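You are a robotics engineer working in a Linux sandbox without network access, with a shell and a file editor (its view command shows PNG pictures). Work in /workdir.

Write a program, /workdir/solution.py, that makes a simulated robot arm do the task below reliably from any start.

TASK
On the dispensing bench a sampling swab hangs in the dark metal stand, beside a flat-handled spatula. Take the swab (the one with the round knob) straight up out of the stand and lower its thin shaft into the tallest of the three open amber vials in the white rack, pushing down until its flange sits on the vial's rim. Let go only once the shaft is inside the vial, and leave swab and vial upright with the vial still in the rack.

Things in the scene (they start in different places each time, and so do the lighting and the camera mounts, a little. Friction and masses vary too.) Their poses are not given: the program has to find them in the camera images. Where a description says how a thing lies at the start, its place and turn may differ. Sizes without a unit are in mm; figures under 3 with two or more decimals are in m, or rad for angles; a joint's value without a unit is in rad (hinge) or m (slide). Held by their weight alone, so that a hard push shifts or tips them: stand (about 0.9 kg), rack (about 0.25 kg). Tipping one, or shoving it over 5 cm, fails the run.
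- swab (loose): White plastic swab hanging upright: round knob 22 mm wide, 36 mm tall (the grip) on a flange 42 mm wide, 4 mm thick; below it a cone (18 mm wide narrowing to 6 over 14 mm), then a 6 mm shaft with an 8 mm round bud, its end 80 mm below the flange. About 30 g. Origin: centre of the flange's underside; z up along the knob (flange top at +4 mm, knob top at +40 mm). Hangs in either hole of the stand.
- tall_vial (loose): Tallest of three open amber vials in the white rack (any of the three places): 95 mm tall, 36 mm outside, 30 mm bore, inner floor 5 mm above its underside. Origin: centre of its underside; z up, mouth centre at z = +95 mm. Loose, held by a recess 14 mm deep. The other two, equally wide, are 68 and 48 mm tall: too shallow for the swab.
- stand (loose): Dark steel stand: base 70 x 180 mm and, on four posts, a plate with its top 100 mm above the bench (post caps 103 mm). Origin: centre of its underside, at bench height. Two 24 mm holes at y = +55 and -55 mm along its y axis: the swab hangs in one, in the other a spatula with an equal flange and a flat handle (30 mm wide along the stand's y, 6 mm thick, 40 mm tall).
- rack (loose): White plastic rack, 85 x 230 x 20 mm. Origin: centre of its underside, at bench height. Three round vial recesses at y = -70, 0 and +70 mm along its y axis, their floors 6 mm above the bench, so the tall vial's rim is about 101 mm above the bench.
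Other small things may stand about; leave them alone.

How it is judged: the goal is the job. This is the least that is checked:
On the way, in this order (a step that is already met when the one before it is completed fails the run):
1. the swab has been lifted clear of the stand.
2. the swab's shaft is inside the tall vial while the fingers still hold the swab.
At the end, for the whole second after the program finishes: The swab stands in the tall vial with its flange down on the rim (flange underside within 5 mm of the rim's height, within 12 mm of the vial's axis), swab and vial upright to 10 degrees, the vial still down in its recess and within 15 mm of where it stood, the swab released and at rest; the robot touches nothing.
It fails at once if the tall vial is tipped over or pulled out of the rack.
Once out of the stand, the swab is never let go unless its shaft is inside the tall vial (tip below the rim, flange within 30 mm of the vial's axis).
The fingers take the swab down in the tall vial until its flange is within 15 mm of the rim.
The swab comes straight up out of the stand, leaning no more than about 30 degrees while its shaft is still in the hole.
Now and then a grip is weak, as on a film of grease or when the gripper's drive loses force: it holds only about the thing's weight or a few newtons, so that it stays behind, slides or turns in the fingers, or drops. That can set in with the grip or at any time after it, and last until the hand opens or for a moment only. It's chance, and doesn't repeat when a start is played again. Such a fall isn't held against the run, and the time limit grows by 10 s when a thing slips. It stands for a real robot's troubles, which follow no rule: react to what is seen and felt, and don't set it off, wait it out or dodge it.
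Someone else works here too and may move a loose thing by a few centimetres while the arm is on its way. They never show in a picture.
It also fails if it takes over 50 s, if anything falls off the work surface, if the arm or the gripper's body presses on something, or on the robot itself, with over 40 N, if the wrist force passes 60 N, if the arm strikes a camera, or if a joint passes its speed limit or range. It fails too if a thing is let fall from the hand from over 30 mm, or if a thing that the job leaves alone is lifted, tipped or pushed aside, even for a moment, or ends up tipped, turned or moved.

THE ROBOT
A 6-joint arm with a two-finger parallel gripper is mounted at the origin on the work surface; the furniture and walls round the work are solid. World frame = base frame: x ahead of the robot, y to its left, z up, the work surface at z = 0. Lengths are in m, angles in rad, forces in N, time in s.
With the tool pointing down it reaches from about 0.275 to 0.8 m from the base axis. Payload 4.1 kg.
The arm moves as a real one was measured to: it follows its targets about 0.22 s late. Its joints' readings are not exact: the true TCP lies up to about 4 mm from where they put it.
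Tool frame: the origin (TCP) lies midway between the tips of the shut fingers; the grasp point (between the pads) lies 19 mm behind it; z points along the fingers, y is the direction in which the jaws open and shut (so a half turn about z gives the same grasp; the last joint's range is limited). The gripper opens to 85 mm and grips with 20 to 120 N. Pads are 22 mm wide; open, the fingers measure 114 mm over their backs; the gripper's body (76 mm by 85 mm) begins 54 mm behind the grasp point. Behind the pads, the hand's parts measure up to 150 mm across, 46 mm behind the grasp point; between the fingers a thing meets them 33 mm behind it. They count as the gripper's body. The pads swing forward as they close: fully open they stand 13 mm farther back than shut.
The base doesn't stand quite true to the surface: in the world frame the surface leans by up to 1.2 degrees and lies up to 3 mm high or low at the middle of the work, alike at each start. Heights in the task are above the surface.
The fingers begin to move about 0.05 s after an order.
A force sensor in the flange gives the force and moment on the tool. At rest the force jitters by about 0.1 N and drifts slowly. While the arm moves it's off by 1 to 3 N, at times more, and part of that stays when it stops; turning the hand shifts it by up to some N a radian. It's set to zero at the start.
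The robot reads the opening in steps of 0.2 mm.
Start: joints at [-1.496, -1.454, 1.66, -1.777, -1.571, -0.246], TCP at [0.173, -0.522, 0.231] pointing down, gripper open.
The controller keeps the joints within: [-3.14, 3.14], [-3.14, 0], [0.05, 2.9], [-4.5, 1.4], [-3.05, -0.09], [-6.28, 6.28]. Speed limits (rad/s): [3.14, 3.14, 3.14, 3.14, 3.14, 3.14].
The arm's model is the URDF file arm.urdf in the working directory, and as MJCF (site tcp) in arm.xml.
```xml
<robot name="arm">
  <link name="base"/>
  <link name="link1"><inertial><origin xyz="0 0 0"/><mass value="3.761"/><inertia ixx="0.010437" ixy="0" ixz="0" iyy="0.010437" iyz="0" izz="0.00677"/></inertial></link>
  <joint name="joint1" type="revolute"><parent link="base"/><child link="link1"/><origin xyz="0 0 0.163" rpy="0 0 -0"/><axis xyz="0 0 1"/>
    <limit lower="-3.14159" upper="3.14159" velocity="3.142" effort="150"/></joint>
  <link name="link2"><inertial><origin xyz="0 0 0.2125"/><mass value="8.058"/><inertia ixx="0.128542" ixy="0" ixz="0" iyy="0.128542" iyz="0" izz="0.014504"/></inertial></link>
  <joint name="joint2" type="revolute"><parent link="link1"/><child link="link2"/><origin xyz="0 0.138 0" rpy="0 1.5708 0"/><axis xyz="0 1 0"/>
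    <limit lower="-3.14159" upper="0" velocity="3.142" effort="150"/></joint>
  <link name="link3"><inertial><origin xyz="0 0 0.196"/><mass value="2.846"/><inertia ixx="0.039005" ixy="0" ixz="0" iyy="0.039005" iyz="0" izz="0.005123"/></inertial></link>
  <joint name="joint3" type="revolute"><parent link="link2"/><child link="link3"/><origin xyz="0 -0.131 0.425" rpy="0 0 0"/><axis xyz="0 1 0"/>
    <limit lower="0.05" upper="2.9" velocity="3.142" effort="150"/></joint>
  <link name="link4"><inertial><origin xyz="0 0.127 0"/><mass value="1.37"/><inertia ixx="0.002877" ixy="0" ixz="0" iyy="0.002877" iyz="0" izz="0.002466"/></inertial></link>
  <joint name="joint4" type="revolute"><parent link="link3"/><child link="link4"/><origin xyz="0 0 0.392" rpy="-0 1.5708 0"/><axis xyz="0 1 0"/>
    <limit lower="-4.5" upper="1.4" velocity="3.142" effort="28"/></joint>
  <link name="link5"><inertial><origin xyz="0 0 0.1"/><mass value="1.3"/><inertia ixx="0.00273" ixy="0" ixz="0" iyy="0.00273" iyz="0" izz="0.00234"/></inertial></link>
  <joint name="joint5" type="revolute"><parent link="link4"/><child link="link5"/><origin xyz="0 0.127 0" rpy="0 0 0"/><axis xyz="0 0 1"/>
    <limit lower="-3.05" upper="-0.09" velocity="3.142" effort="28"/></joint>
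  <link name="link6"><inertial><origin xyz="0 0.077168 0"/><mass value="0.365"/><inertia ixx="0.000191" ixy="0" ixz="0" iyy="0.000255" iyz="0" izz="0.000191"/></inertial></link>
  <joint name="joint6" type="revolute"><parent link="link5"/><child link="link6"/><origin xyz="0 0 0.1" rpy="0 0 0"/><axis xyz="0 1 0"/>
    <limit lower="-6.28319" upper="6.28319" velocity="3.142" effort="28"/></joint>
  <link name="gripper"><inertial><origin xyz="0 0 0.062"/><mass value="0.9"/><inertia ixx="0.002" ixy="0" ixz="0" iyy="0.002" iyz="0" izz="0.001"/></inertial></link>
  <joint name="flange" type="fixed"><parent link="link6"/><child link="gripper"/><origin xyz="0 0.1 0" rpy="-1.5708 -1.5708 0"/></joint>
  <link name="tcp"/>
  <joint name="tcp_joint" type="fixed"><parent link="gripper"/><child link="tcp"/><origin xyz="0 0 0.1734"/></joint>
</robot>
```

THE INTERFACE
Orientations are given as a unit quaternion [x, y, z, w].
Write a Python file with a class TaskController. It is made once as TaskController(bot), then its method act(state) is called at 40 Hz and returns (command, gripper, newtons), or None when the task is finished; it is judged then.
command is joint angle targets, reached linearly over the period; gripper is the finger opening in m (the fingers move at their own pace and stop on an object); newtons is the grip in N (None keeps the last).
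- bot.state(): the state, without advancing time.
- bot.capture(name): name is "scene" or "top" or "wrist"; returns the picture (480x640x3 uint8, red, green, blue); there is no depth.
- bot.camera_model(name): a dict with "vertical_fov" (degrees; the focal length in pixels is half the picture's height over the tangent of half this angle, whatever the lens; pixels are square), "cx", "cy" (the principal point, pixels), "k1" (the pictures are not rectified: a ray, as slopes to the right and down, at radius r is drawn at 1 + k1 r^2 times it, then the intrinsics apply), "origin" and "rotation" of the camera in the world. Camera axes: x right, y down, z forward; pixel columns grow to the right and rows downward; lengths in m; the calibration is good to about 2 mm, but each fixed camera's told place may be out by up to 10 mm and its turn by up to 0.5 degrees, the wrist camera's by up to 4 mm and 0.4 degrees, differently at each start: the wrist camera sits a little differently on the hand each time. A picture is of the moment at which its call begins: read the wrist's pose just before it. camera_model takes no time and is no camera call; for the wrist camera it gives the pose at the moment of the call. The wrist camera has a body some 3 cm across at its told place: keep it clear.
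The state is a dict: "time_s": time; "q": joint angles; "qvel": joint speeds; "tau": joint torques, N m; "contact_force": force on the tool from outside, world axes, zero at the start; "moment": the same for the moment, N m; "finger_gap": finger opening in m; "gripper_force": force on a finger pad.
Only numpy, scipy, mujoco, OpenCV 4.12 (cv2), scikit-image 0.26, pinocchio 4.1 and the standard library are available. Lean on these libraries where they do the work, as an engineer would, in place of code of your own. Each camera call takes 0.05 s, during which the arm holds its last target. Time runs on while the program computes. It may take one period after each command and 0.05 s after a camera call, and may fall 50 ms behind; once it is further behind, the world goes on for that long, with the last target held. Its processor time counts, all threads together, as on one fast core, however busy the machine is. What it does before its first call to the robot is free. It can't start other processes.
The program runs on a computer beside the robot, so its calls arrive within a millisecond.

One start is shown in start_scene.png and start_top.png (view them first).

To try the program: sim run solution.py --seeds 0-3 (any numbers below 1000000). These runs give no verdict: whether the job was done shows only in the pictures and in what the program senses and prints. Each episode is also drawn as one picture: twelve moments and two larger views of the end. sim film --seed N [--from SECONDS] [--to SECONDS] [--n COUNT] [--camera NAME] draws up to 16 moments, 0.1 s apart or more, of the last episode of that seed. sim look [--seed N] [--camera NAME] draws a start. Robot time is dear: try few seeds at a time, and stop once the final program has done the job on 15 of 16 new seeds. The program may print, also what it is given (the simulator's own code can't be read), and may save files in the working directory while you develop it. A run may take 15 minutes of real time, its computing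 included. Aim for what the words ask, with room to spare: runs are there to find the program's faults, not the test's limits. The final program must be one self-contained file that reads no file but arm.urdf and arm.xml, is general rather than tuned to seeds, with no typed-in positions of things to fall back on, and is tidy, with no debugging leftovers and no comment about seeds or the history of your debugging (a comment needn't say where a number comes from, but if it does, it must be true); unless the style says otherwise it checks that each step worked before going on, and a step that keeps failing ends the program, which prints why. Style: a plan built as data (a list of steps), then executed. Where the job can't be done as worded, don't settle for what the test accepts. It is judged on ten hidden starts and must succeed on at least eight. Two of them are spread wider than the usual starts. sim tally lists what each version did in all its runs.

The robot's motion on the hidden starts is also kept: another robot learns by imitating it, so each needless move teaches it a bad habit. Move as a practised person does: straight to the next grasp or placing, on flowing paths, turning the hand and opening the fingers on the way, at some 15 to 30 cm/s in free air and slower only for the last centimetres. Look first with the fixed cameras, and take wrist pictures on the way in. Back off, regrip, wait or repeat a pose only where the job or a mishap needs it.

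View /workdir/start_scene.png

View /workdir/start_top.png

```bash
cd /workdir; ls -la; cat arm.xml; sim --help; nproc
```

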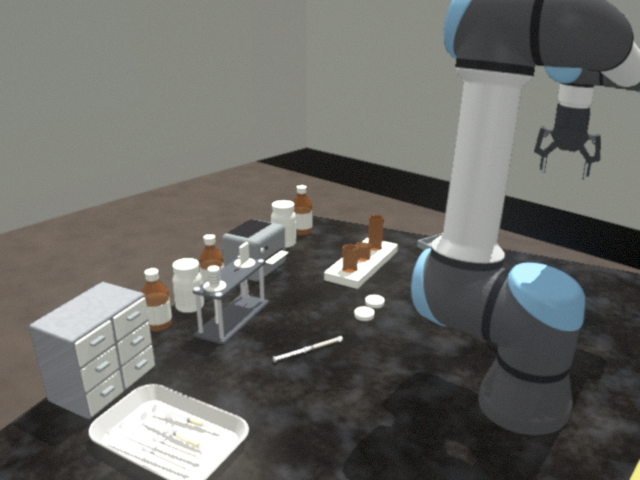

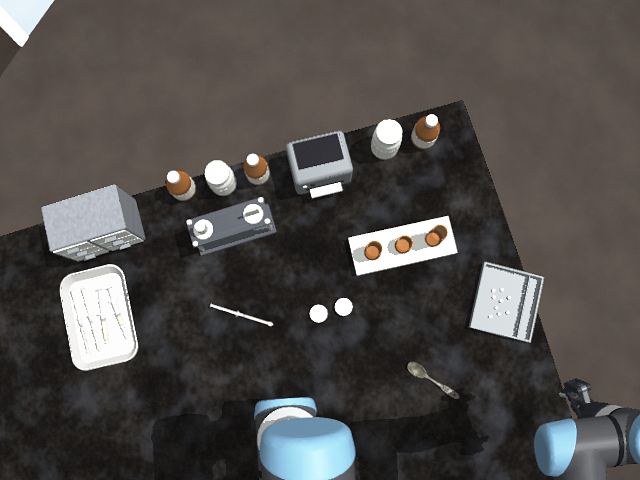

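```text
total 876
drwxr-xr-x  3 agent agent   4096 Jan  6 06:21 .
drwxr-xr-x 23 root  root    4096 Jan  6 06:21 ..
-rw-r--r--  1 agent agent   2853 Jan  1  1970 arm.urdf
-rw-r--r--  1 agent agent   1908 Jan  1  1970 arm.xml
drwxr-xr-x  2 agent agent   4096 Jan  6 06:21 pics
-rw-r--r--  1 agent agent 459735 Jan  1  1970 start_scene.png
-rw-r--r--  1 agent agent 412223 Jan  1  1970 start_top.png
<mujoco model="arm">
  <compiler angle="radian" eulerseq="XYZ"/>
  <worldbody>
    <body name="link1" pos="0 0 0.163" euler="0 0 -0">
      <joint name="joint1" axis="0 0 1" range="-3.14159 3.14159" armature="2.92"/>
      <inertial pos="0 0 0" mass="3.761" fullinertia="0.010437 0.010437 0.00677 0 0 0"/>
      <body name="link2" pos="0 0.138 0" euler="0 1.5708 0">
        <joint name="joint2" axis="0 1 0" range="-3.14159 0" armature="2.92"/>
        <inertial pos="0 0 0.2125" mass="8.058" fullinertia="0.128542 0.128542 0.014504 0 0 0"/>
        <body name="link3" pos="0 -0.131 0.425" euler="0 0 0">
          <joint name="joint3" axis="0 1 0" range="0.05 2.9" armature="2.59"/>
          <inertial pos="0 0 0.196" mass="2.846" fullinertia="0.039005 0.039005 0.005123 0 0 0"/>
          <body name="link4" pos="0 0 0.392" euler="-0 1.5708 0">
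            <joint name="joint4" axis="0 1 0" range="-4.5 1.4" armature="0.302"/>
            <inertial pos="0 0.127 0" mass="1.37" fullinertia="0.002877 0.002877 0.002466 0 0 0"/>
            <body name="link5" pos="0 0.127 0" euler="0 0 0">
              <joint name="joint5" axis="0 0 1" range="-3.05 -0.09" armature="0.297"/>
              <inertial pos="0 0 0.1" mass="1.3" fullinertia="0.00273 0.00273 0.00234 0 0 0"/>
              <body name="link6" pos="0 0 0.1" euler="0 0 0">
                <joint name="joint6" axis="0 1 0" range="-6.28319 6.28319" armature="0.292"/>
                <inertial pos="0 0.077168 0" mass="0.365" fullinertia="0.000191 0.000255 0.000191 0 0 0"/>
                <body name="gripper" pos="0 0.1 0" euler="-1.5708 -1.5708 0">
                  <inertial pos="0 0 0.062" mass="0.9" diaginertia="0.002 0.002 0.001"/>
                  <site name="tcp" pos="0 0 0.1734"/>
                </body>
              </body>
            </body>
          </body>
        </body>
      </body>
    </body>
  </worldbody>
</mujoco>usage: sim [-h] {run,look,film,tally} ...

positional arguments:
  {run,look,film,tally}

options:
  -h, --help            show this help message and exit
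4
```

```bash
cd /workdir; sim run --help; sim look --help; sim film --help; sim tally; sim look --seed 1; ls pics
```

```text
usage: sim run [-h] [--seeds SEEDS] [--film] program

positional arguments:
  program

options:
  -h, --help     show this help message and exit
  --seeds SEEDS
  --film
usage: sim look [-h] [--seed SEED] [--camera CAMERA]

options:
  -h, --help       show this help message and exit
  --seed SEED
  --camera CAMERA
usage: sim film [-h] [--seed SEED] [--from START] [--to STOP] [--n N]
                [--camera CAMERA]

options:
  -h, --help       show this help message and exit
  --seed SEED
  --from START
  --to STOP
  --n N
  --camera CAMERA
no runs yet
picture: /workdir/pics/look_1.png
look_1.png
```

```bash
cd /workdir; for s in 2 3 4 5 6 7 8 9; do sim look --seed $s --camera top; done; sim look --seed 1 --camera wrist; ls pics; python3 -c "
import cv2,glob
for f in glob.glob('pics/*'): print(f,cv2.imread(f).shape)"
```

View /workdir/pics/look_1.png

```text
picture: /workdir/pics/look_2.png
picture: /workdir/pics/look_3.png
picture: /workdir/pics/look_4.png
picture: /workdir/pics/look_5.png
picture: /workdir/pics/look_6.png
picture: /workdir/pics/look_7.png
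picture: /workdir/pics/look_8.png
picture: /workdir/pics/look_9.png
picture: /workdir/pics/look_10.png
look_1.png
look_10.png
look_2.png
look_3.png
look_4.png
look_5.png
look_6.png
look_7.png
look_8.png
look_9.png
pics/look_5.png (480, 640, 3)
pics/look_10.png (480, 640, 3)
pics/look_8.png (480, 640, 3)
pics/look_9.png (480, 640, 3)
pics/look_4.png (480, 640, 3)
pics/look_3.png (480, 640, 3)
pics/look_6.png (480, 640, 3)
pics/look_7.png (480, 640, 3)
pics/look_1.png (480, 640, 3)
pics/look_2.png (480, 640, 3)
```

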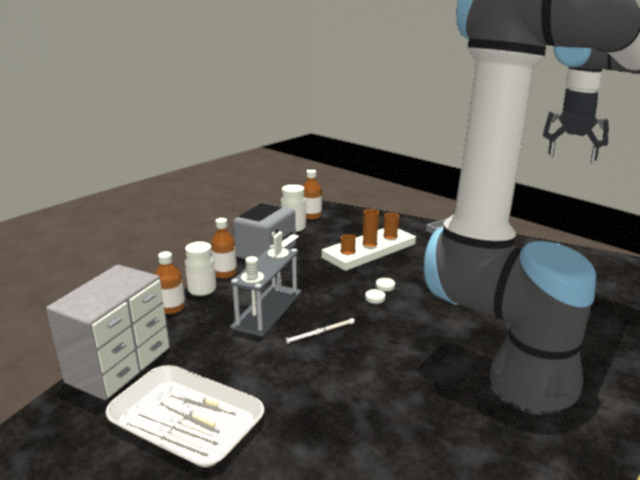

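```bash
cd /workdir; python3 -c "
import cv2,numpy as np
im=[cv2.imread(f'pics/look_{i}.png') for i in range(2,11)]
cv2.imwrite('m.png',np.vstack([np.hstack(im[i*3:i*3+3]) for i in range(3)]))"
```

View /workdir/m.png

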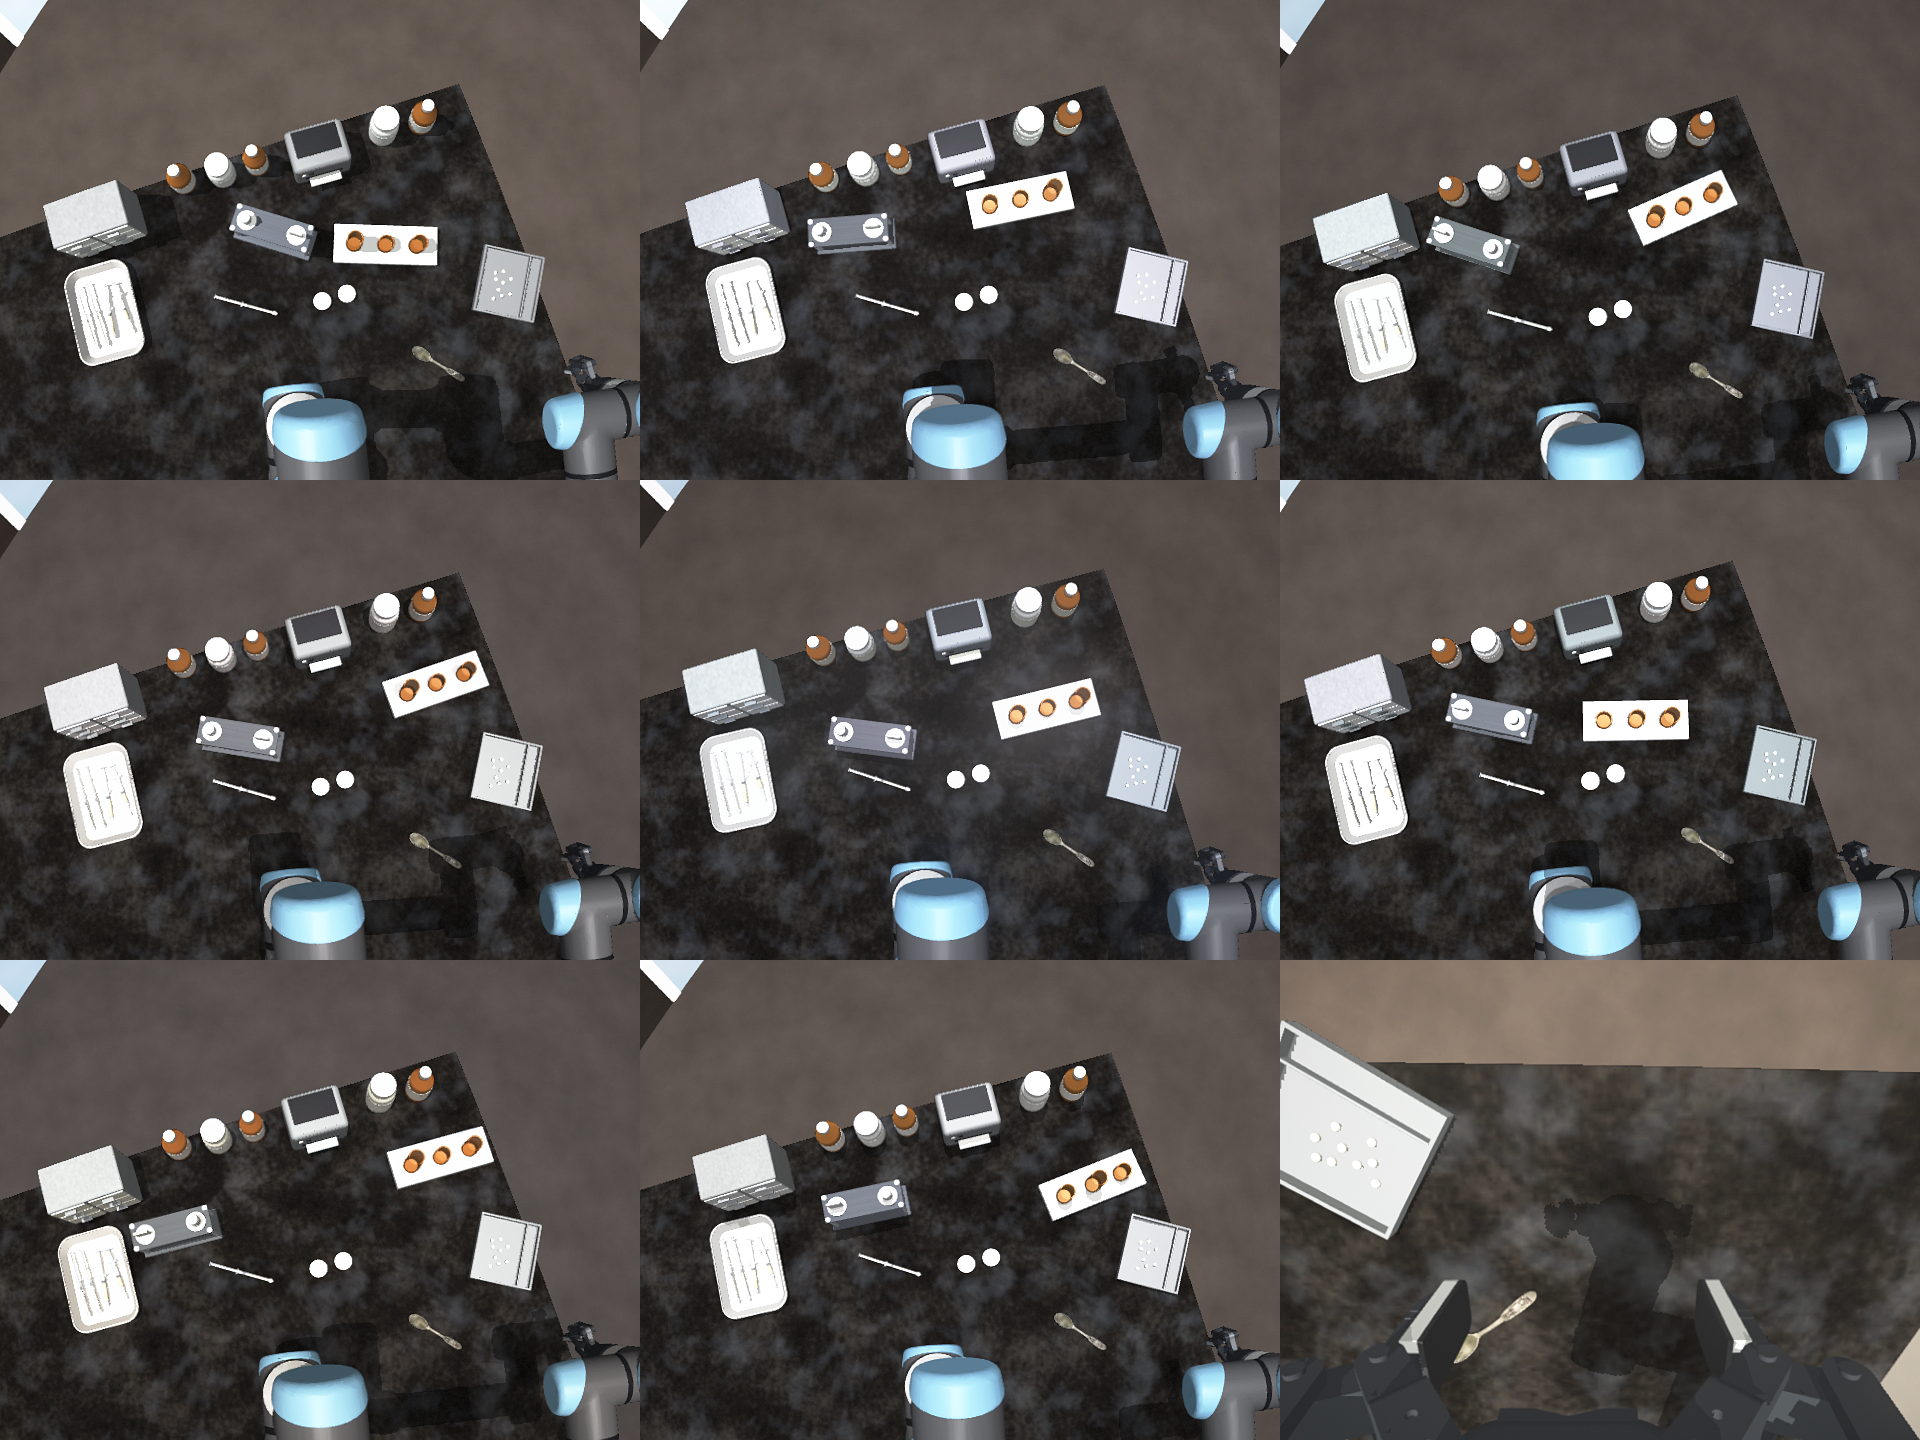

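```bash
cd /workdir; mkdir -p data dev; cat > dev/snap.py <<'E'
import pickle, os, time, numpy as np
class TaskController:
    def __init__(s, bot): s.bot=bot
    def act(s, st):
        d={'state':st}
        for n in ('top','scene','wrist'):
            d[n]=(s.bot.camera_model(n), s.bot.capture(n))
            print(n,d[n][0])
        print(st)
        k=len([f for f in os.listdir('data') if f.startswith('snap')])
        pickle.dump(d,open(f'data/snap_{k}_{time.time_ns()%100000}.pkl','wb'))
        return None
E
time sim run dev/snap.py --seeds 0-3; ls data pics
```

```text
seed 0: ran (1.45 s)
  peaks (forces smoothed over 0.04 s; joint_speed as a share of its limit): {'wrist_N': 0.03, 'joint_speed': 0.0}
  printed:
    top {'vertical_fov': 41.806480021664925, 'cx': 324.6063876768929, 'cy': 227.73278193334886, 'k1': -0.1619383415804053, 'origin': array([ 0.31649942, -0.02194057,  1.3809719 ]), 'rotation': array([ 0.70477697, -0.70387185,  0.06886644, -0.05577861])}
    scene {'vertical_fov': 44.783283159580805, 'cx': 310.56483131005973, 'cy': 238.43692223698702, 'k1': -0.17157774243670146, 'origin': array([-0.2608324 ,  0.78575089,  0.58321844]), 'rotation': array([-0.28753809,  0.78544905, -0.50979421,  0.20124982])}
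    wrist {'vertical_fov': 62.690241010290016, 'cx': 323.4990504822997, 'cy': 239.41556766986483, 'k1': -0.021262957322021627, 'origin': array([ 0.19440304, -0.60055019,  0.37251969]), 'rotation': array([-0.15718514,  0.97447913,  0.15816546, -0.0258254 ])}
    {'time_s': 0.0, 'q': array([-1.4961  , -1.4535  ,  1.660008, -1.777296, -1.5708  , -0.246108]), 'qvel': array([ 0.00095634, -0.00089503, -0.00208156, -0.0012398 , -0.00224317,
            0.00010955]), 'tau': array([-1.30915866e-02, -2.85135075e+01, -2.25489742e+01, -2.47906685e+00,
           -8.48251541e-03,  1.37676228e-03]), 'contact_force': array([0., 0., 0.]), 'moment': array([-5.00106040e-05, -7.03665176e-04,  4.25654383e-04]), 'gripper_force': 0.0, 'finger_gap': 0.085413}
seed 1: ran (1.45 s)
  peaks (forces smoothed over 0.04 s; joint_speed as a share of its limit): {'wrist_N': 0.03, 'joint_speed': 0.0}
  printed:
    top {'vertical_fov': 41.806480021664925, 'cx': 324.6063876768929, 'cy': 227.73278193334886, 'k1': -0.1619383415804053, 'origin': array([ 0.31141966, -0.03124812,  1.3734049 ]), 'rotation': array([-0.69873655,  0.71124797, -0.06064337,  0.04707384])}
    scene {'vertical_fov': 44.783283159580805, 'cx': 310.56483131005973, 'cy': 238.43692223698702, 'k1': -0.17157774243670146, 'origin': array([-0.24291626,  0.80528383,  0.58194533]), 'rotation': array([-0.30695334,  0.77808361, -0.50896525,  0.20327302])}
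    wrist {'vertical_fov': 62.690241010290016, 'cx': 323.4990504822997, 'cy': 239.41556766986483, 'k1': -0.021262957322021627, 'origin': array([ 0.19440856, -0.60054915,  0.37252225]), 'rotation': array([-0.15718514,  0.97447913,  0.15816546, -0.0258254 ])}
    {'time_s': 0.0, 'q': array([-1.4961  , -1.4535  ,  1.659996, -1.777296, -1.5708  , -0.246096]), 'qvel': array([-0.00066461,  0.00024764, -0.00173584, -0.00036179,  0.00226745,
            0.00215483]), 'tau': array([-1.23496608e-02, -2.85179940e+01, -2.25472809e+01, -2.47855876e+00,
           -4.70182643e-03,  3.19427768e-03]), 'contact_force': array([0., 0., 0.]), 'moment': array([0.00815588, 0.00543694, 0.00307323]), 'gripper_force': 0.0, 'finger_gap': 0.085413}
seed 2: ran (1.45 s)
  peaks (forces smoothed over 0.04 s; joint_speed as a share of its limit): {'wrist_N': 0.03, 'joint_speed': 0.0}
  printed:
    top {'vertical_fov': 41.806480021664925, 'cx': 324.6063876768929, 'cy': 227.73278193334886, 'k1': -0.1619383415804053, 'origin': array([ 0.30079901, -0.04012972,  1.40677082]), 'rotation': array([-0.69410638,  0.71456987, -0.06519162,  0.05793346])}
    scene {'vertical_fov': 44.783283159580805, 'cx': 310.56483131005973, 'cy': 238.43692223698702, 'k1': -0.17157774243670146, 'origin': array([-0.26683378,  0.78874994,  0.58772388]), 'rotation': array([-0.30528656,  0.78041402, -0.50862926,  0.19761159])}
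    wrist {'vertical_fov': 62.690241010290016, 'cx': 323.4990504822997, 'cy': 239.41556766986483, 'k1': -0.021262957322021627, 'origin': array([ 0.19441307, -0.60054182,  0.37252557]), 'rotation': array([-0.15718514,  0.97447913,  0.15816546, -0.0258254 ])}
    {'time_s': 0.0, 'q': array([-1.4961  , -1.4535  ,  1.659996, -1.777296, -1.5708  , -0.246096]), 'qvel': array([-0.00095692, -0.00121586,  0.00175643,  0.0005815 ,  0.00113166,
           -0.00161403]), 'tau': array([-1.30792959e-02, -2.85210098e+01, -2.25491079e+01, -2.47913506e+00,
           -8.17207012e-03, -2.45626212e-03]), 'contact_force': array([0., 0., 0.]), 'moment': array([-0.0001252 ,  0.00118487,  0.0008935 ]), 'gripper_force': 0.0, 'finger_gap': 0.085413}
seed 3: ran (1.45 s)
  peaks (forces smoothed over 0.04 s; joint_speed as a share of its limit): {'wrist_N': 0.03, 'joint_speed': 0.0}
  printed:
    top {'vertical_fov': 41.806480021664925, 'cx': 324.6063876768929, 'cy': 227.73278193334886, 'k1': -0.1619383415804053, 'origin': array([ 0.31565373, -0.0404041 ,  1.40102501]), 'rotation': array([-0.70089304,  0.70876111, -0.06169309,  0.05099601])}
    scene {'vertical_fov': 44.783283159580805, 'cx': 310.56483131005973, 'cy': 238.43692223698702, 'k1': -0.17157774243670146, 'origin': array([-0.25603328,  0.80140467,  0.59219674]), 'rotation': array([-0.31579026,  0.77283504, -0.51491958,  0.19457732])}
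    wrist {'vertical_fov': 62.690241010290016, 'cx': 323.4990504822997, 'cy': 239.41556766986483, 'k1': -0.021262957322021627, 'origin': array([ 0.19440629, -0.60054888,  0.37252132]), 'rotation': array([-0.15718514,  0.97447913,  0.15816546, -0.0258254 ])}
    {'time_s': 0.0, 'q': array([-1.4961  , -1.4535  ,  1.659996, -1.777296, -1.5708  , -0.246096]), 'qvel': array([-0.00134295,  0.00100561,  0.00052234,  0.00104811, -0.00075173,
           -0.00106357]), 'tau': array([-1.59428277e-02, -2.85260767e+01, -2.25498787e+01, -2.47529667e+00,
           -6.55758539e-03, -4.82405649e-04]), 'contact_force': array([0., 0., 0.]), 'moment': array([-0.00642067,  0.00100565,  0.00489464]), 'gripper_force': 0.0, 'finger_gap': 0.085413}
4 run
data:
snap_0_87219.pkl
snap_1_4355.pkl
snap_2_52346.pkl
snap_3_92525.pkl

pics:
look_1.png
look_10.png
look_2.png
look_3.png
look_4.png
look_5.png
look_6.png
look_7.png
look_8.png
look_9.png

real	0m8.030s
user	0m0.061s
sys	0m0.020s
```

```bash
cd /workdir; cat > dev/v.py <<'E'
import pickle,glob,cv2,numpy as np,mujoco
from scipy.spatial.transform import Rotation as R
fs=sorted(glob.glob('data/snap*'))
m=mujoco.MjModel.from_xml_path('arm.xml');dd=mujoco.MjData(m)
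rows=[]
for f in fs:
    d=pickle.load(open(f,'rb'))
    a=cv2.resize(d['top'][1][130:300,150:500],None,fx=3,fy=3,interpolation=cv2.INTER_CUBIC)
    b=cv2.resize(d['scene'][1][180:350,160:450],None,fx=3,fy=3,interpolation=cv2.INTER_CUBIC)
    rows.append(np.hstack([a,b]))
dd.qpos[:]=d['state']['q'];mujoco.mj_forward(m,dd)
Rt=dd.site_xmat[0].reshape(3,3);p=dd.site_xpos[0]
print(p,Rt);c=d['wrist'][0]
print(Rt.T@(c['origin']-p),Rt.T@R.from_quat(c['rotation']).as_matrix())
cv2.imwrite('m.png',np.vstack(rows)[...,::-1])
cv2.imwrite('w.png',np.hstack([pickle.load(open(f,'rb'))['wrist'][1] for f in fs[:3]])[...,::-1])
E
python3 dev/v.py
```

View /workdir/m.png

View /workdir/w.png

```text
[ 0.17343108 -0.5219177   0.23129953] [[ 3.15333440e-01 -9.48980938e-01 -8.31840656e-06]
 [-9.48980938e-01 -3.15333440e-01  1.41970965e-05]
 [-1.60958457e-05  3.41718997e-06 -1.00000000e+00]]
[ 0.08123162  0.00489394 -0.14122145] [[-8.60534844e-04 -9.48638225e-01 -3.16361782e-01]
 [ 9.99999446e-01 -1.00826572e-03  3.03276330e-04]
 [-6.06676261e-04 -3.16361346e-01  9.48638567e-01]]
```

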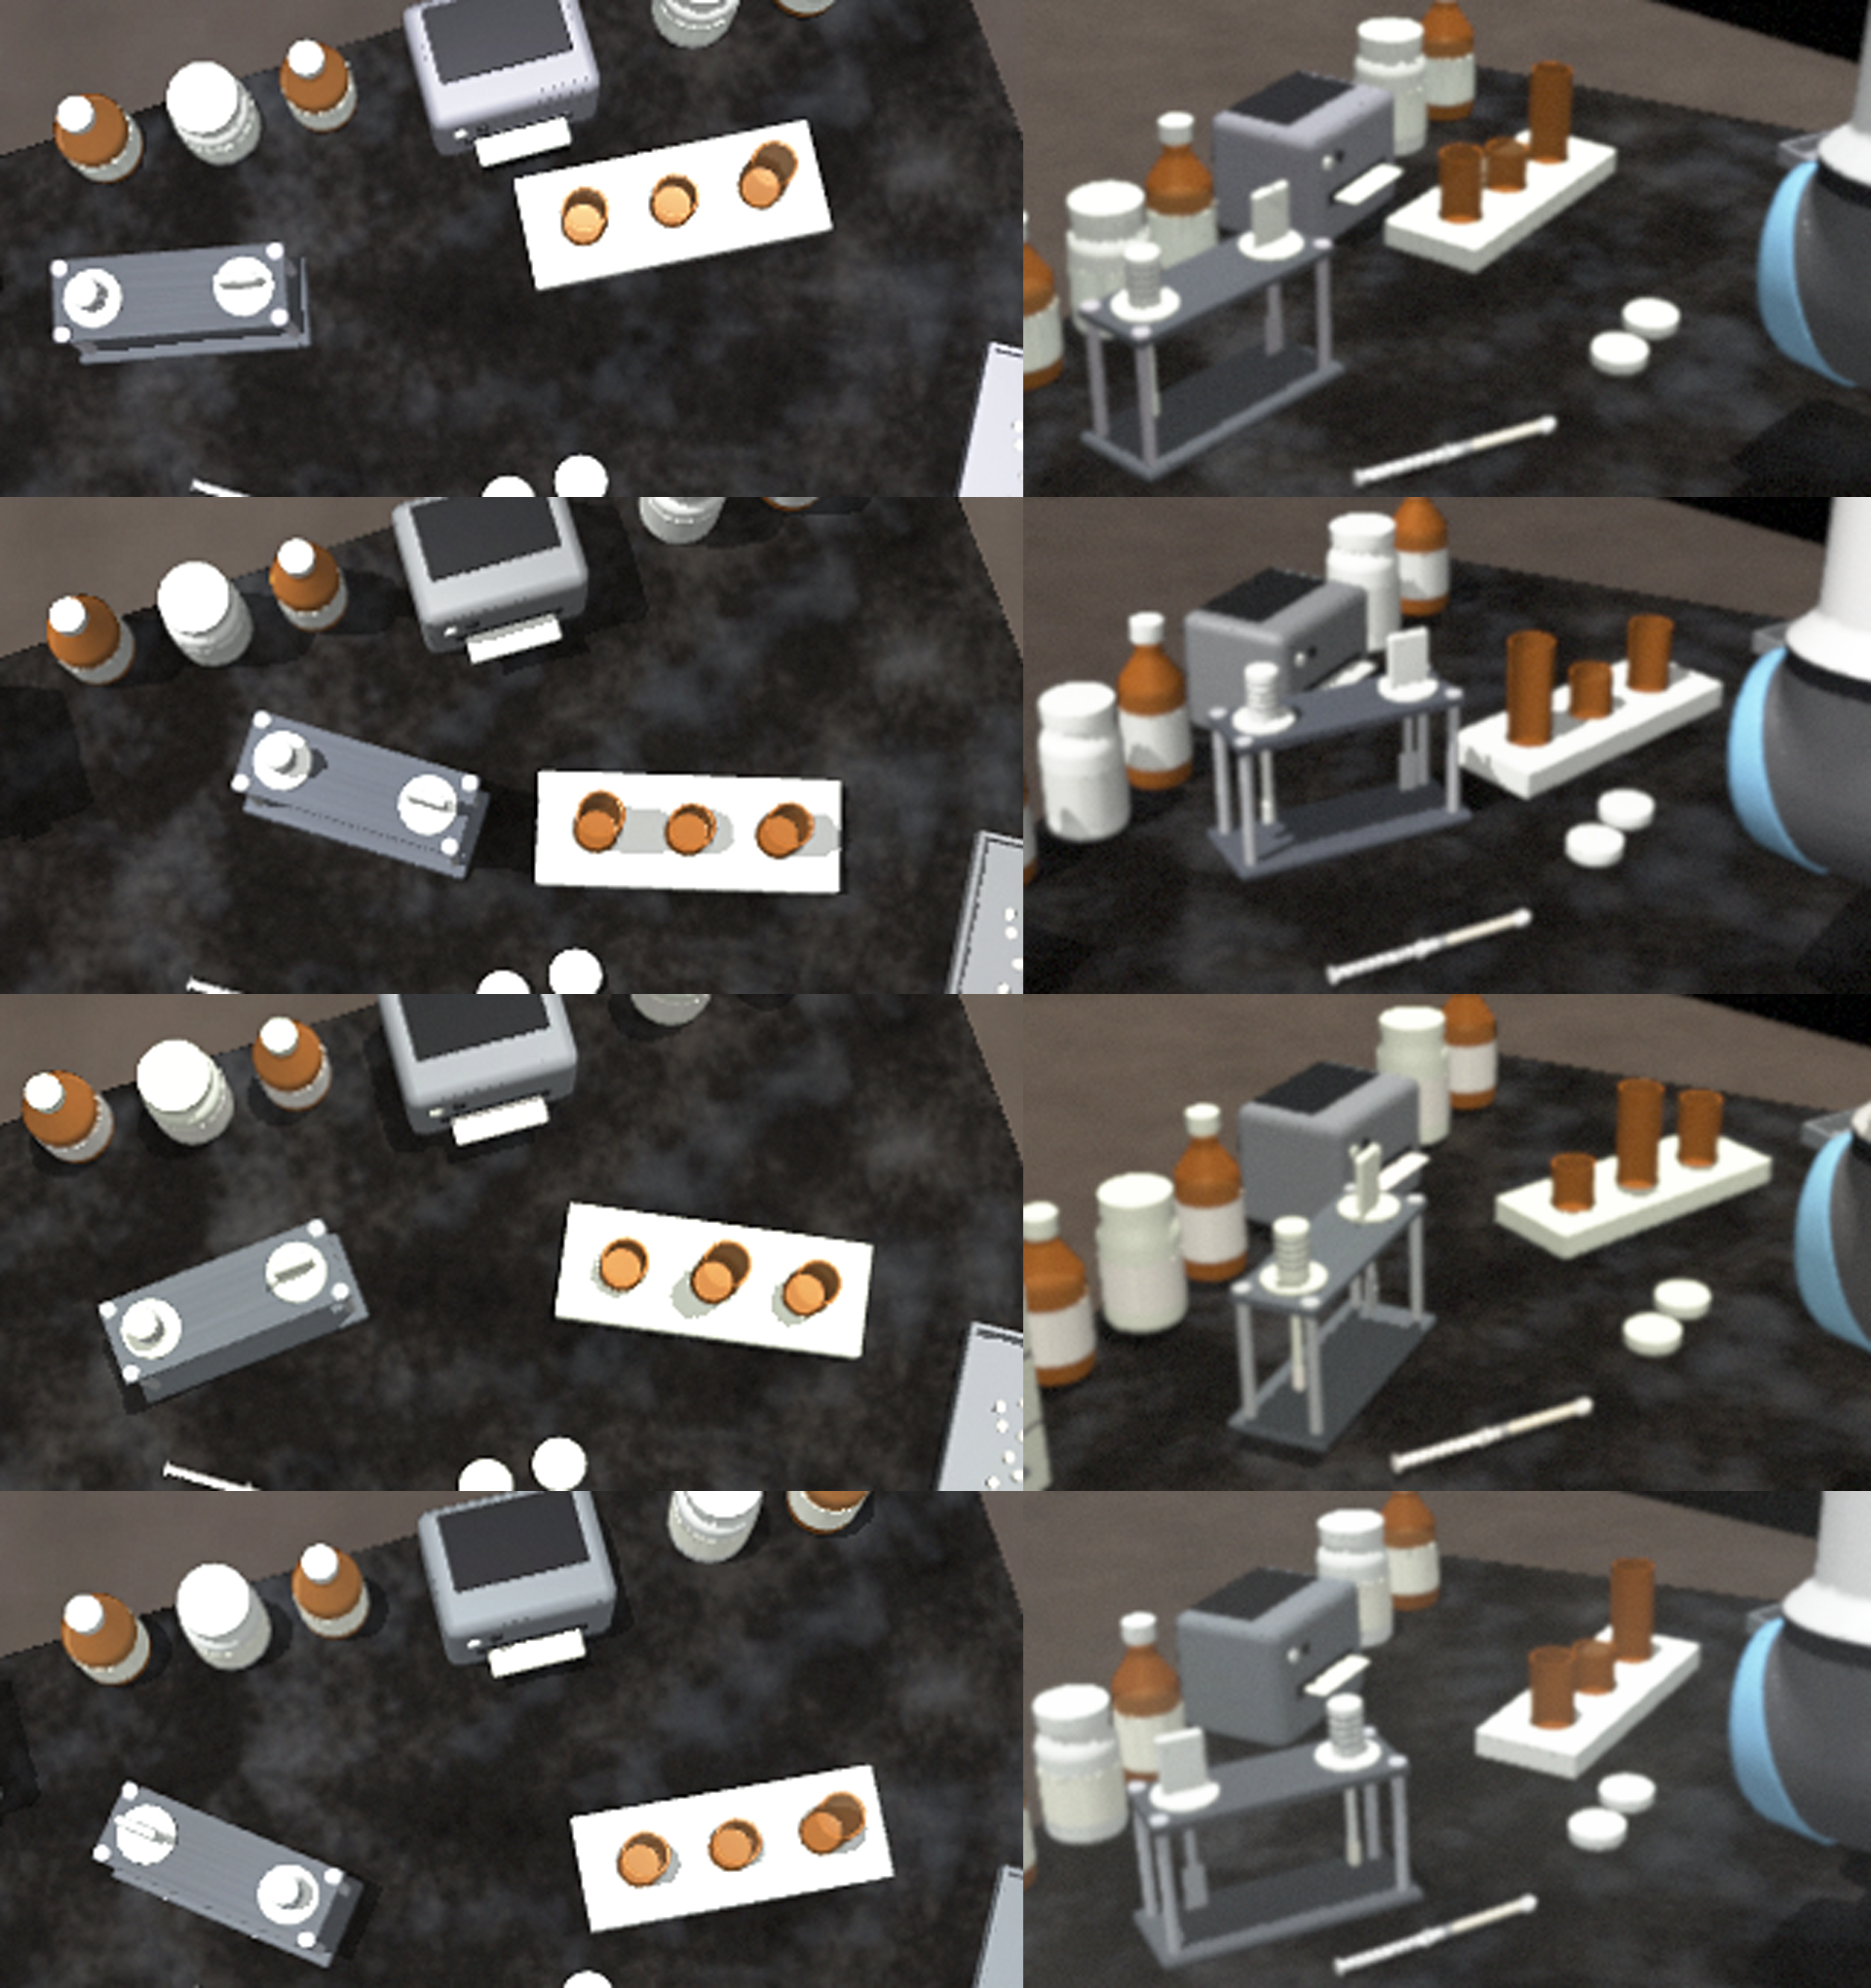

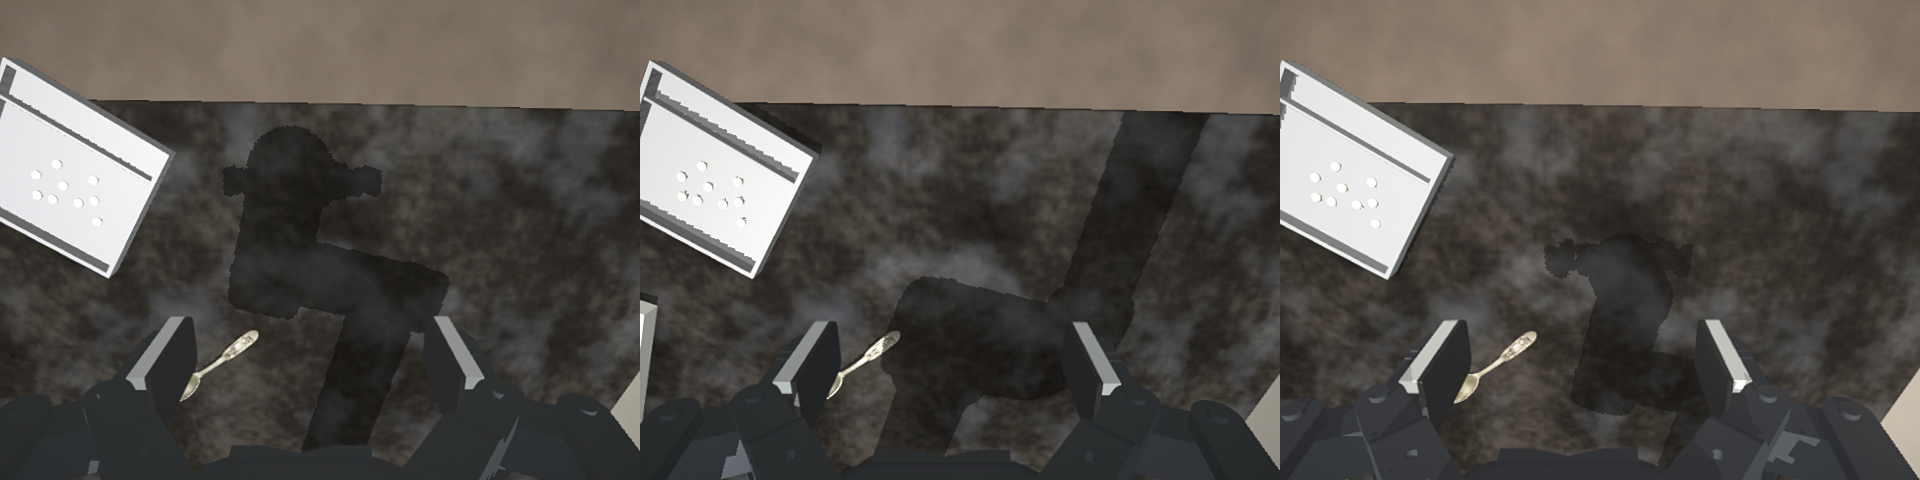

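```bash
cd /workdir; cat > dev/core.py <<'E'
import itertools
import cv2, mujoco, numpy as np
from scipy.spatial.transform import Rotation, Slerp
cv2.setNumThreads(1)
class View:
    def __init__(s, model, image):
        s.image=image; s.origin=np.array(model['origin'],float); s.rot=Rotation.from_quat(model['rotation']).as_matrix()
        s.f=image.shape[0]/2/np.tan(np.radians(model['vertical_fov'])/2); s.c=np.array([model['cx'],model['cy']]); s.k1=model['k1']
    def project(s,p):
        c=(p-s.origin)@s.rot; xy=c[...,:2]/np.maximum(c[...,2:],1e-3)
        r2=np.minimum((xy*xy).sum(-1,keepdims=True),1.5)
        return s.c+s.f*xy*(1+s.k1*r2)
    def ray(s,uv):
        d=(np.asarray(uv,float)-s.c)/s.f; xy=d
        for _ in range(6): xy=d/(1+s.k1*(xy*xy).sum(-1,keepdims=True))
        return np.concatenate([xy,np.ones_like(xy[...,:1])],-1)@s.rot.T
    def on_plane(s,uv,z):
        r=s.ray(uv); return s.origin+r*((z-s.origin[2])/r[...,2:])
    def plan(s,img,centre,half,z,step):
        a=np.arange(-half,half,step); g=np.stack([*np.meshgrid(centre[0]+a,centre[1]+a,indexing='ij'),np.full((len(a),)*2,z)],-1)
        uv=s.project(g).astype(np.float32)
        return cv2.remap(img,uv,None,cv2.INTER_LINEAR),g
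E
cat > dev/v2.py <<'E'
import sys;sys.path.insert(0,'dev')
from core import *
import pickle,glob
out=[];
for f in sorted(glob.glob('data/snap*')):
    d=pickle.load(open(f,'rb')); v=View(*d['top'])
    im,g=v.plan(v.image,(0.5,0),0.45,0.104,0.001)
    out.append(im[250:650])
    print(v.origin)
cv2.imwrite('m.png',np.vstack(out)[...,::-1])
E
python3 dev/v2.py
```

View /workdir/m.png

```text
[ 0.31565373 -0.0404041   1.40102501]
[ 0.30079901 -0.04012972  1.40677082]
[ 0.31141966 -0.03124812  1.3734049 ]
[ 0.31649942 -0.02194057  1.3809719 ]
```

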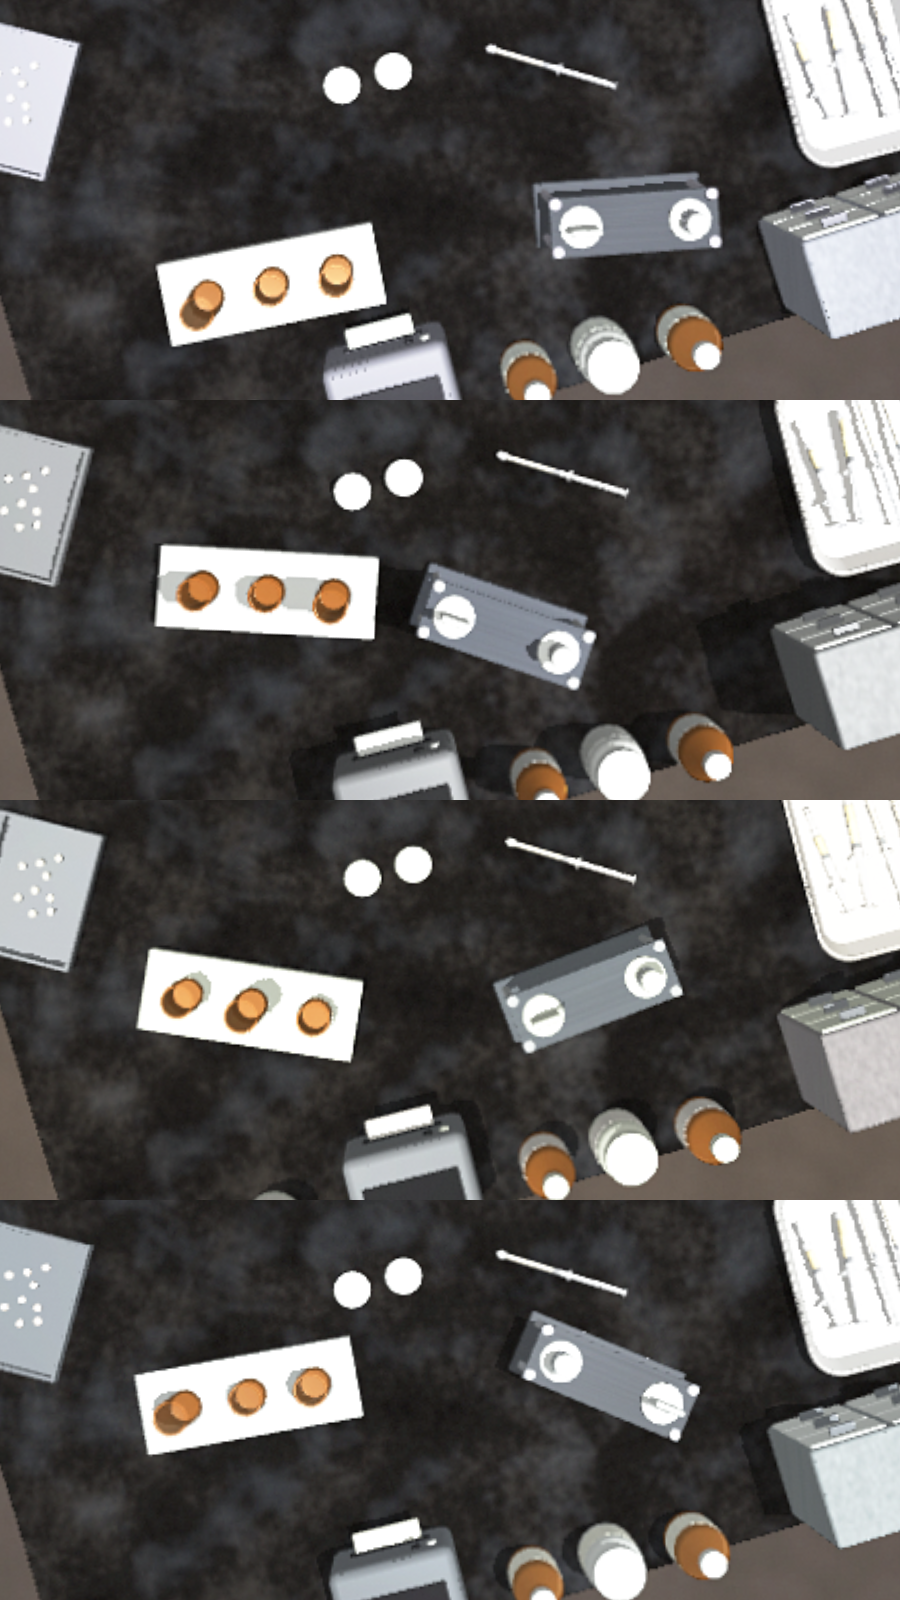

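```bash
cd /workdir; cat >> dev/core.py <<'E'

def whiteness(im): return cv2.min(cv2.min(im[...,0],im[...,1]),im[...,2]).astype(np.float32)
def amberness(im):
    r,b=im[...,0].astype(np.float32),im[...,2].astype(np.float32)
    return np.clip(((r-b)/(r+b+30)-0.2)/0.2,0,1)
def peaks(score,n,size):
    ij=np.argwhere((score==cv2.dilate(score,np.ones((size,size),np.uint8)))&(score>0.25*score.max()))
    return ij[np.argsort(-score[ij[:,0],ij[:,1]])[:n]]
def ring_kernel(a,b,c,d,step):
    n=int(d/step)+1; r=np.hypot(*np.mgrid[-n:n+1,-n:n+1])*step
    i=(r>=a)&(r<=b); o=(r>=c)&(r<=d)
    return (i/i.sum()-o/o.sum()).astype(np.float32)
def find_flanges(v,centre,half):
    im,g=v.plan(v.image,centre,half,0.104,0.002)
    s=cv2.filter2D(whiteness(im),-1,ring_kernel(.014,.020,.023,.027,.002))
    ij=peaks(s,25,11); P=g[ij[:,0],ij[:,1]]; S=s[ij[:,0],ij[:,1]]
    c=[(min(S[a],S[b]),a,b) for a,b in itertools.combinations(range(len(P)),2) if abs(np.linalg.norm(P[a]-P[b])-.11)<.009]
    c.sort(reverse=True)
    return P[list(c[0][1:])],[round(float(x[0])) for x in c[:3]]
def find_vials(v,centre,half):
    im,g=v.plan(v.image,centre,half,0.02,0.002)
    s=cv2.filter2D(amberness(im),-1,ring_kernel(0,.017,.022,.034,.002))
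    ij=peaks(s,12,15); P=g[ij[:,0],ij[:,1]]; S=s[ij[:,0],ij[:,1]]
    c=[(S[a]+S[b]+S[m],a,m,b) for m in range(len(P)) for a,b in itertools.combinations(range(len(P)),2) if abs(np.linalg.norm(P[a]-P[b])-.145)<.02 and np.linalg.norm((P[a]+P[b])/2-P[m])<.015]
    c.sort(reverse=True)
    return P[list(c[0][1:])],[x[0] for x in c[:3]]
class Arm:
    def __init__(s):
        s.m=mujoco.MjModel.from_xml_path('arm.xml'); s.d=mujoco.MjData(s.m)
    def fk(s,q):
        s.d.qpos[:]=q; mujoco.mj_kinematics(s.m,s.d); return s.d.site_xpos[0].copy(),s.d.site_xmat[0].reshape(3,3).copy()
    def ik(s,p,R,q):
        q=np.array(q); J=np.zeros((6,6))
        for _ in range(20):
            a,B=s.fk(q); e=np.r_[p-a,Rotation.from_matrix(R@B.T).as_rotvec()]
            if abs(e).max()<1e-5: break
            mujoco.mj_comPos(s.m,s.d); mujoco.mj_jacSite(s.m,s.d,J[:3],J[3:],0)
            q+=np.clip(J.T@np.linalg.solve(J@J.T+1e-5*np.eye(6),e),-.3,.3)
        return q
E
cat > dev/v3.py <<'E'
import sys;sys.path.insert(0,'dev')
from core import *
import pickle,glob,time
for f in sorted(glob.glob('data/snap*')):
    d=pickle.load(open(f,'rb')); v=View(*d['top']);t=time.time()
    print(find_flanges(v,(.5,0),.45),find_vials(v,(.5,0),.45),time.time()-t)
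E
python3 dev/v3.py
cat dev/core.py > dev/hover.py; cat >> dev/hover.py <<'E'
import pickle,time
def down(yaw): c,s=np.cos(yaw),np.sin(yaw); return np.array([[c,s,0],[s,-c,0],[0,0,-1.]])
class TaskController:
    def __init__(s,bot): s.bot=bot; s.arm=Arm(); s.g=s.run(); s.log=[]; s.pics=[]
    def act(s,st):
        s.st=st; r=next(s.g,None); s.log.append((st,r)); return r
    def snap(s,n):
        st=s.bot.state(); m=s.bot.camera_model(n); im=s.bot.capture(n); s.pics.append((n,st,m,im)); return View(m,im)
    def go(s,p,yaw,T,gap,every=0.3):
        p0,y0=s.p,s.yaw; t0=s.bot.state()['time_s']; last=t0
        while True:
            t=s.bot.state()['time_s']
            if t-last>every: s.snap('wrist'); last=t; t=s.bot.state()['time_s']
            u=min((t+.025-t0)/T,1); w=u*u*(3-2*u)
            s.p=p0+(p-p0)*w; s.yaw=y0+(yaw-y0)*w; s.q=s.arm.ik(s.p,down(s.yaw),s.q)
            yield s.q,gap,None
            if u>=1: return
    def run(s):
        s.q=s.st['q']; s.p,R=s.arm.fk(s.q); s.yaw=np.arctan2(R[1,0],R[0,0])
        top=s.snap('top'); s.snap('scene'); s.snap('wrist')
        F,_=find_flanges(top,(.5,0),.45); V,_=find_vials(top,(.5,0),.45)
        F=F[np.argsort(F[:,1])]; V=V[np.argsort(V[:,1])]
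        for f in F:
            y=np.arctan2(f[1],f[0])
            yield from s.go(np.r_[f[:2],.231],y,3.5 if f is F[0] or (f==F[0]).all() else 1,.05)
            yield from s.go(np.r_[f[:2],.165],y,.7,.05,.2)
            yield from s.go(np.r_[f[:2],.165],y,.5,.05,.4)
            yield from s.go(np.r_[f[:2],.231],y,.5,.05,9)
        f=V[1]; y=np.arctan2(f[1],f[0])
        yield from s.go(np.r_[f[:2],.24],y,2,.022)
        yield from s.go(np.r_[f[:2],.17],y,.7,.022,.2)
        yield from s.go(np.r_[f[:2],.17],y,.5,.022,.4)
        pickle.dump((s.log,s.pics),open(f'data/hover_{time.time_ns()%100000}.pkl','wb'))
E
time sim run dev/hover.py --seeds 1-2; ls data
```

```text
(array([[0.52 , 0.24 , 0.104],
       [0.526, 0.13 , 0.104]]), [118, 67]) (array([[ 0.618, -0.258,  0.02 ],
       [ 0.602, -0.188,  0.02 ],
       [ 0.592, -0.12 ,  0.02 ]]), [np.float32(1.7718382)]) 0.3329916000366211
(array([[ 0.516,  0.004,  0.104],
       [ 0.474, -0.09 ,  0.104]]), [118, 118, 115]) (array([[ 0.502, -0.266,  0.02 ],
       [ 0.506, -0.194,  0.02 ],
       [ 0.512, -0.124,  0.02 ]]), [np.float32(2.8677766)]) 0.21743011474609375
(array([[0.516, 0.094, 0.104],
       [0.476, 0.196, 0.104]]), [104]) (array([[ 0.532, -0.144,  0.02 ],
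       [ 0.522, -0.214,  0.02 ],
       [ 0.51 , -0.284,  0.02 ]]), [np.float32(2.7010996)]) 0.1863551139831543
(array([[ 0.39 , -0.098,  0.104],
       [ 0.502, -0.108,  0.104]]), [113, 110, 106]) (array([[ 0.522, -0.286,  0.02 ],
       [ 0.508, -0.214,  0.02 ],
       [ 0.496, -0.146,  0.02 ]]), [np.float32(2.4147286)]) 0.18564629554748535
seed 1: ran (12.65 s)
  peaks (forces smoothed over 0.04 s; joint_speed as a share of its limit): {'wrist_N': 1.04, 'joint_speed': 0.25}
seed 2: ran (12.65 s)
  peaks (forces smoothed over 0.04 s; joint_speed as a share of its limit): {'wrist_N': 0.81, 'joint_speed': 0.16}
seed 1 drawn, picture: /workdir/pics/film_6_1.png
seed 2 drawn, picture: /workdir/pics/film_6_2.png
2 run
hover_67239.pkl
hover_88146.pkl
snap_0_87219.pkl
snap_1_4355.pkl
snap_2_52346.pkl
snap_3_92525.pkl

real	1m28.635s
user	0m0.110s
sys	0m0.032s
```

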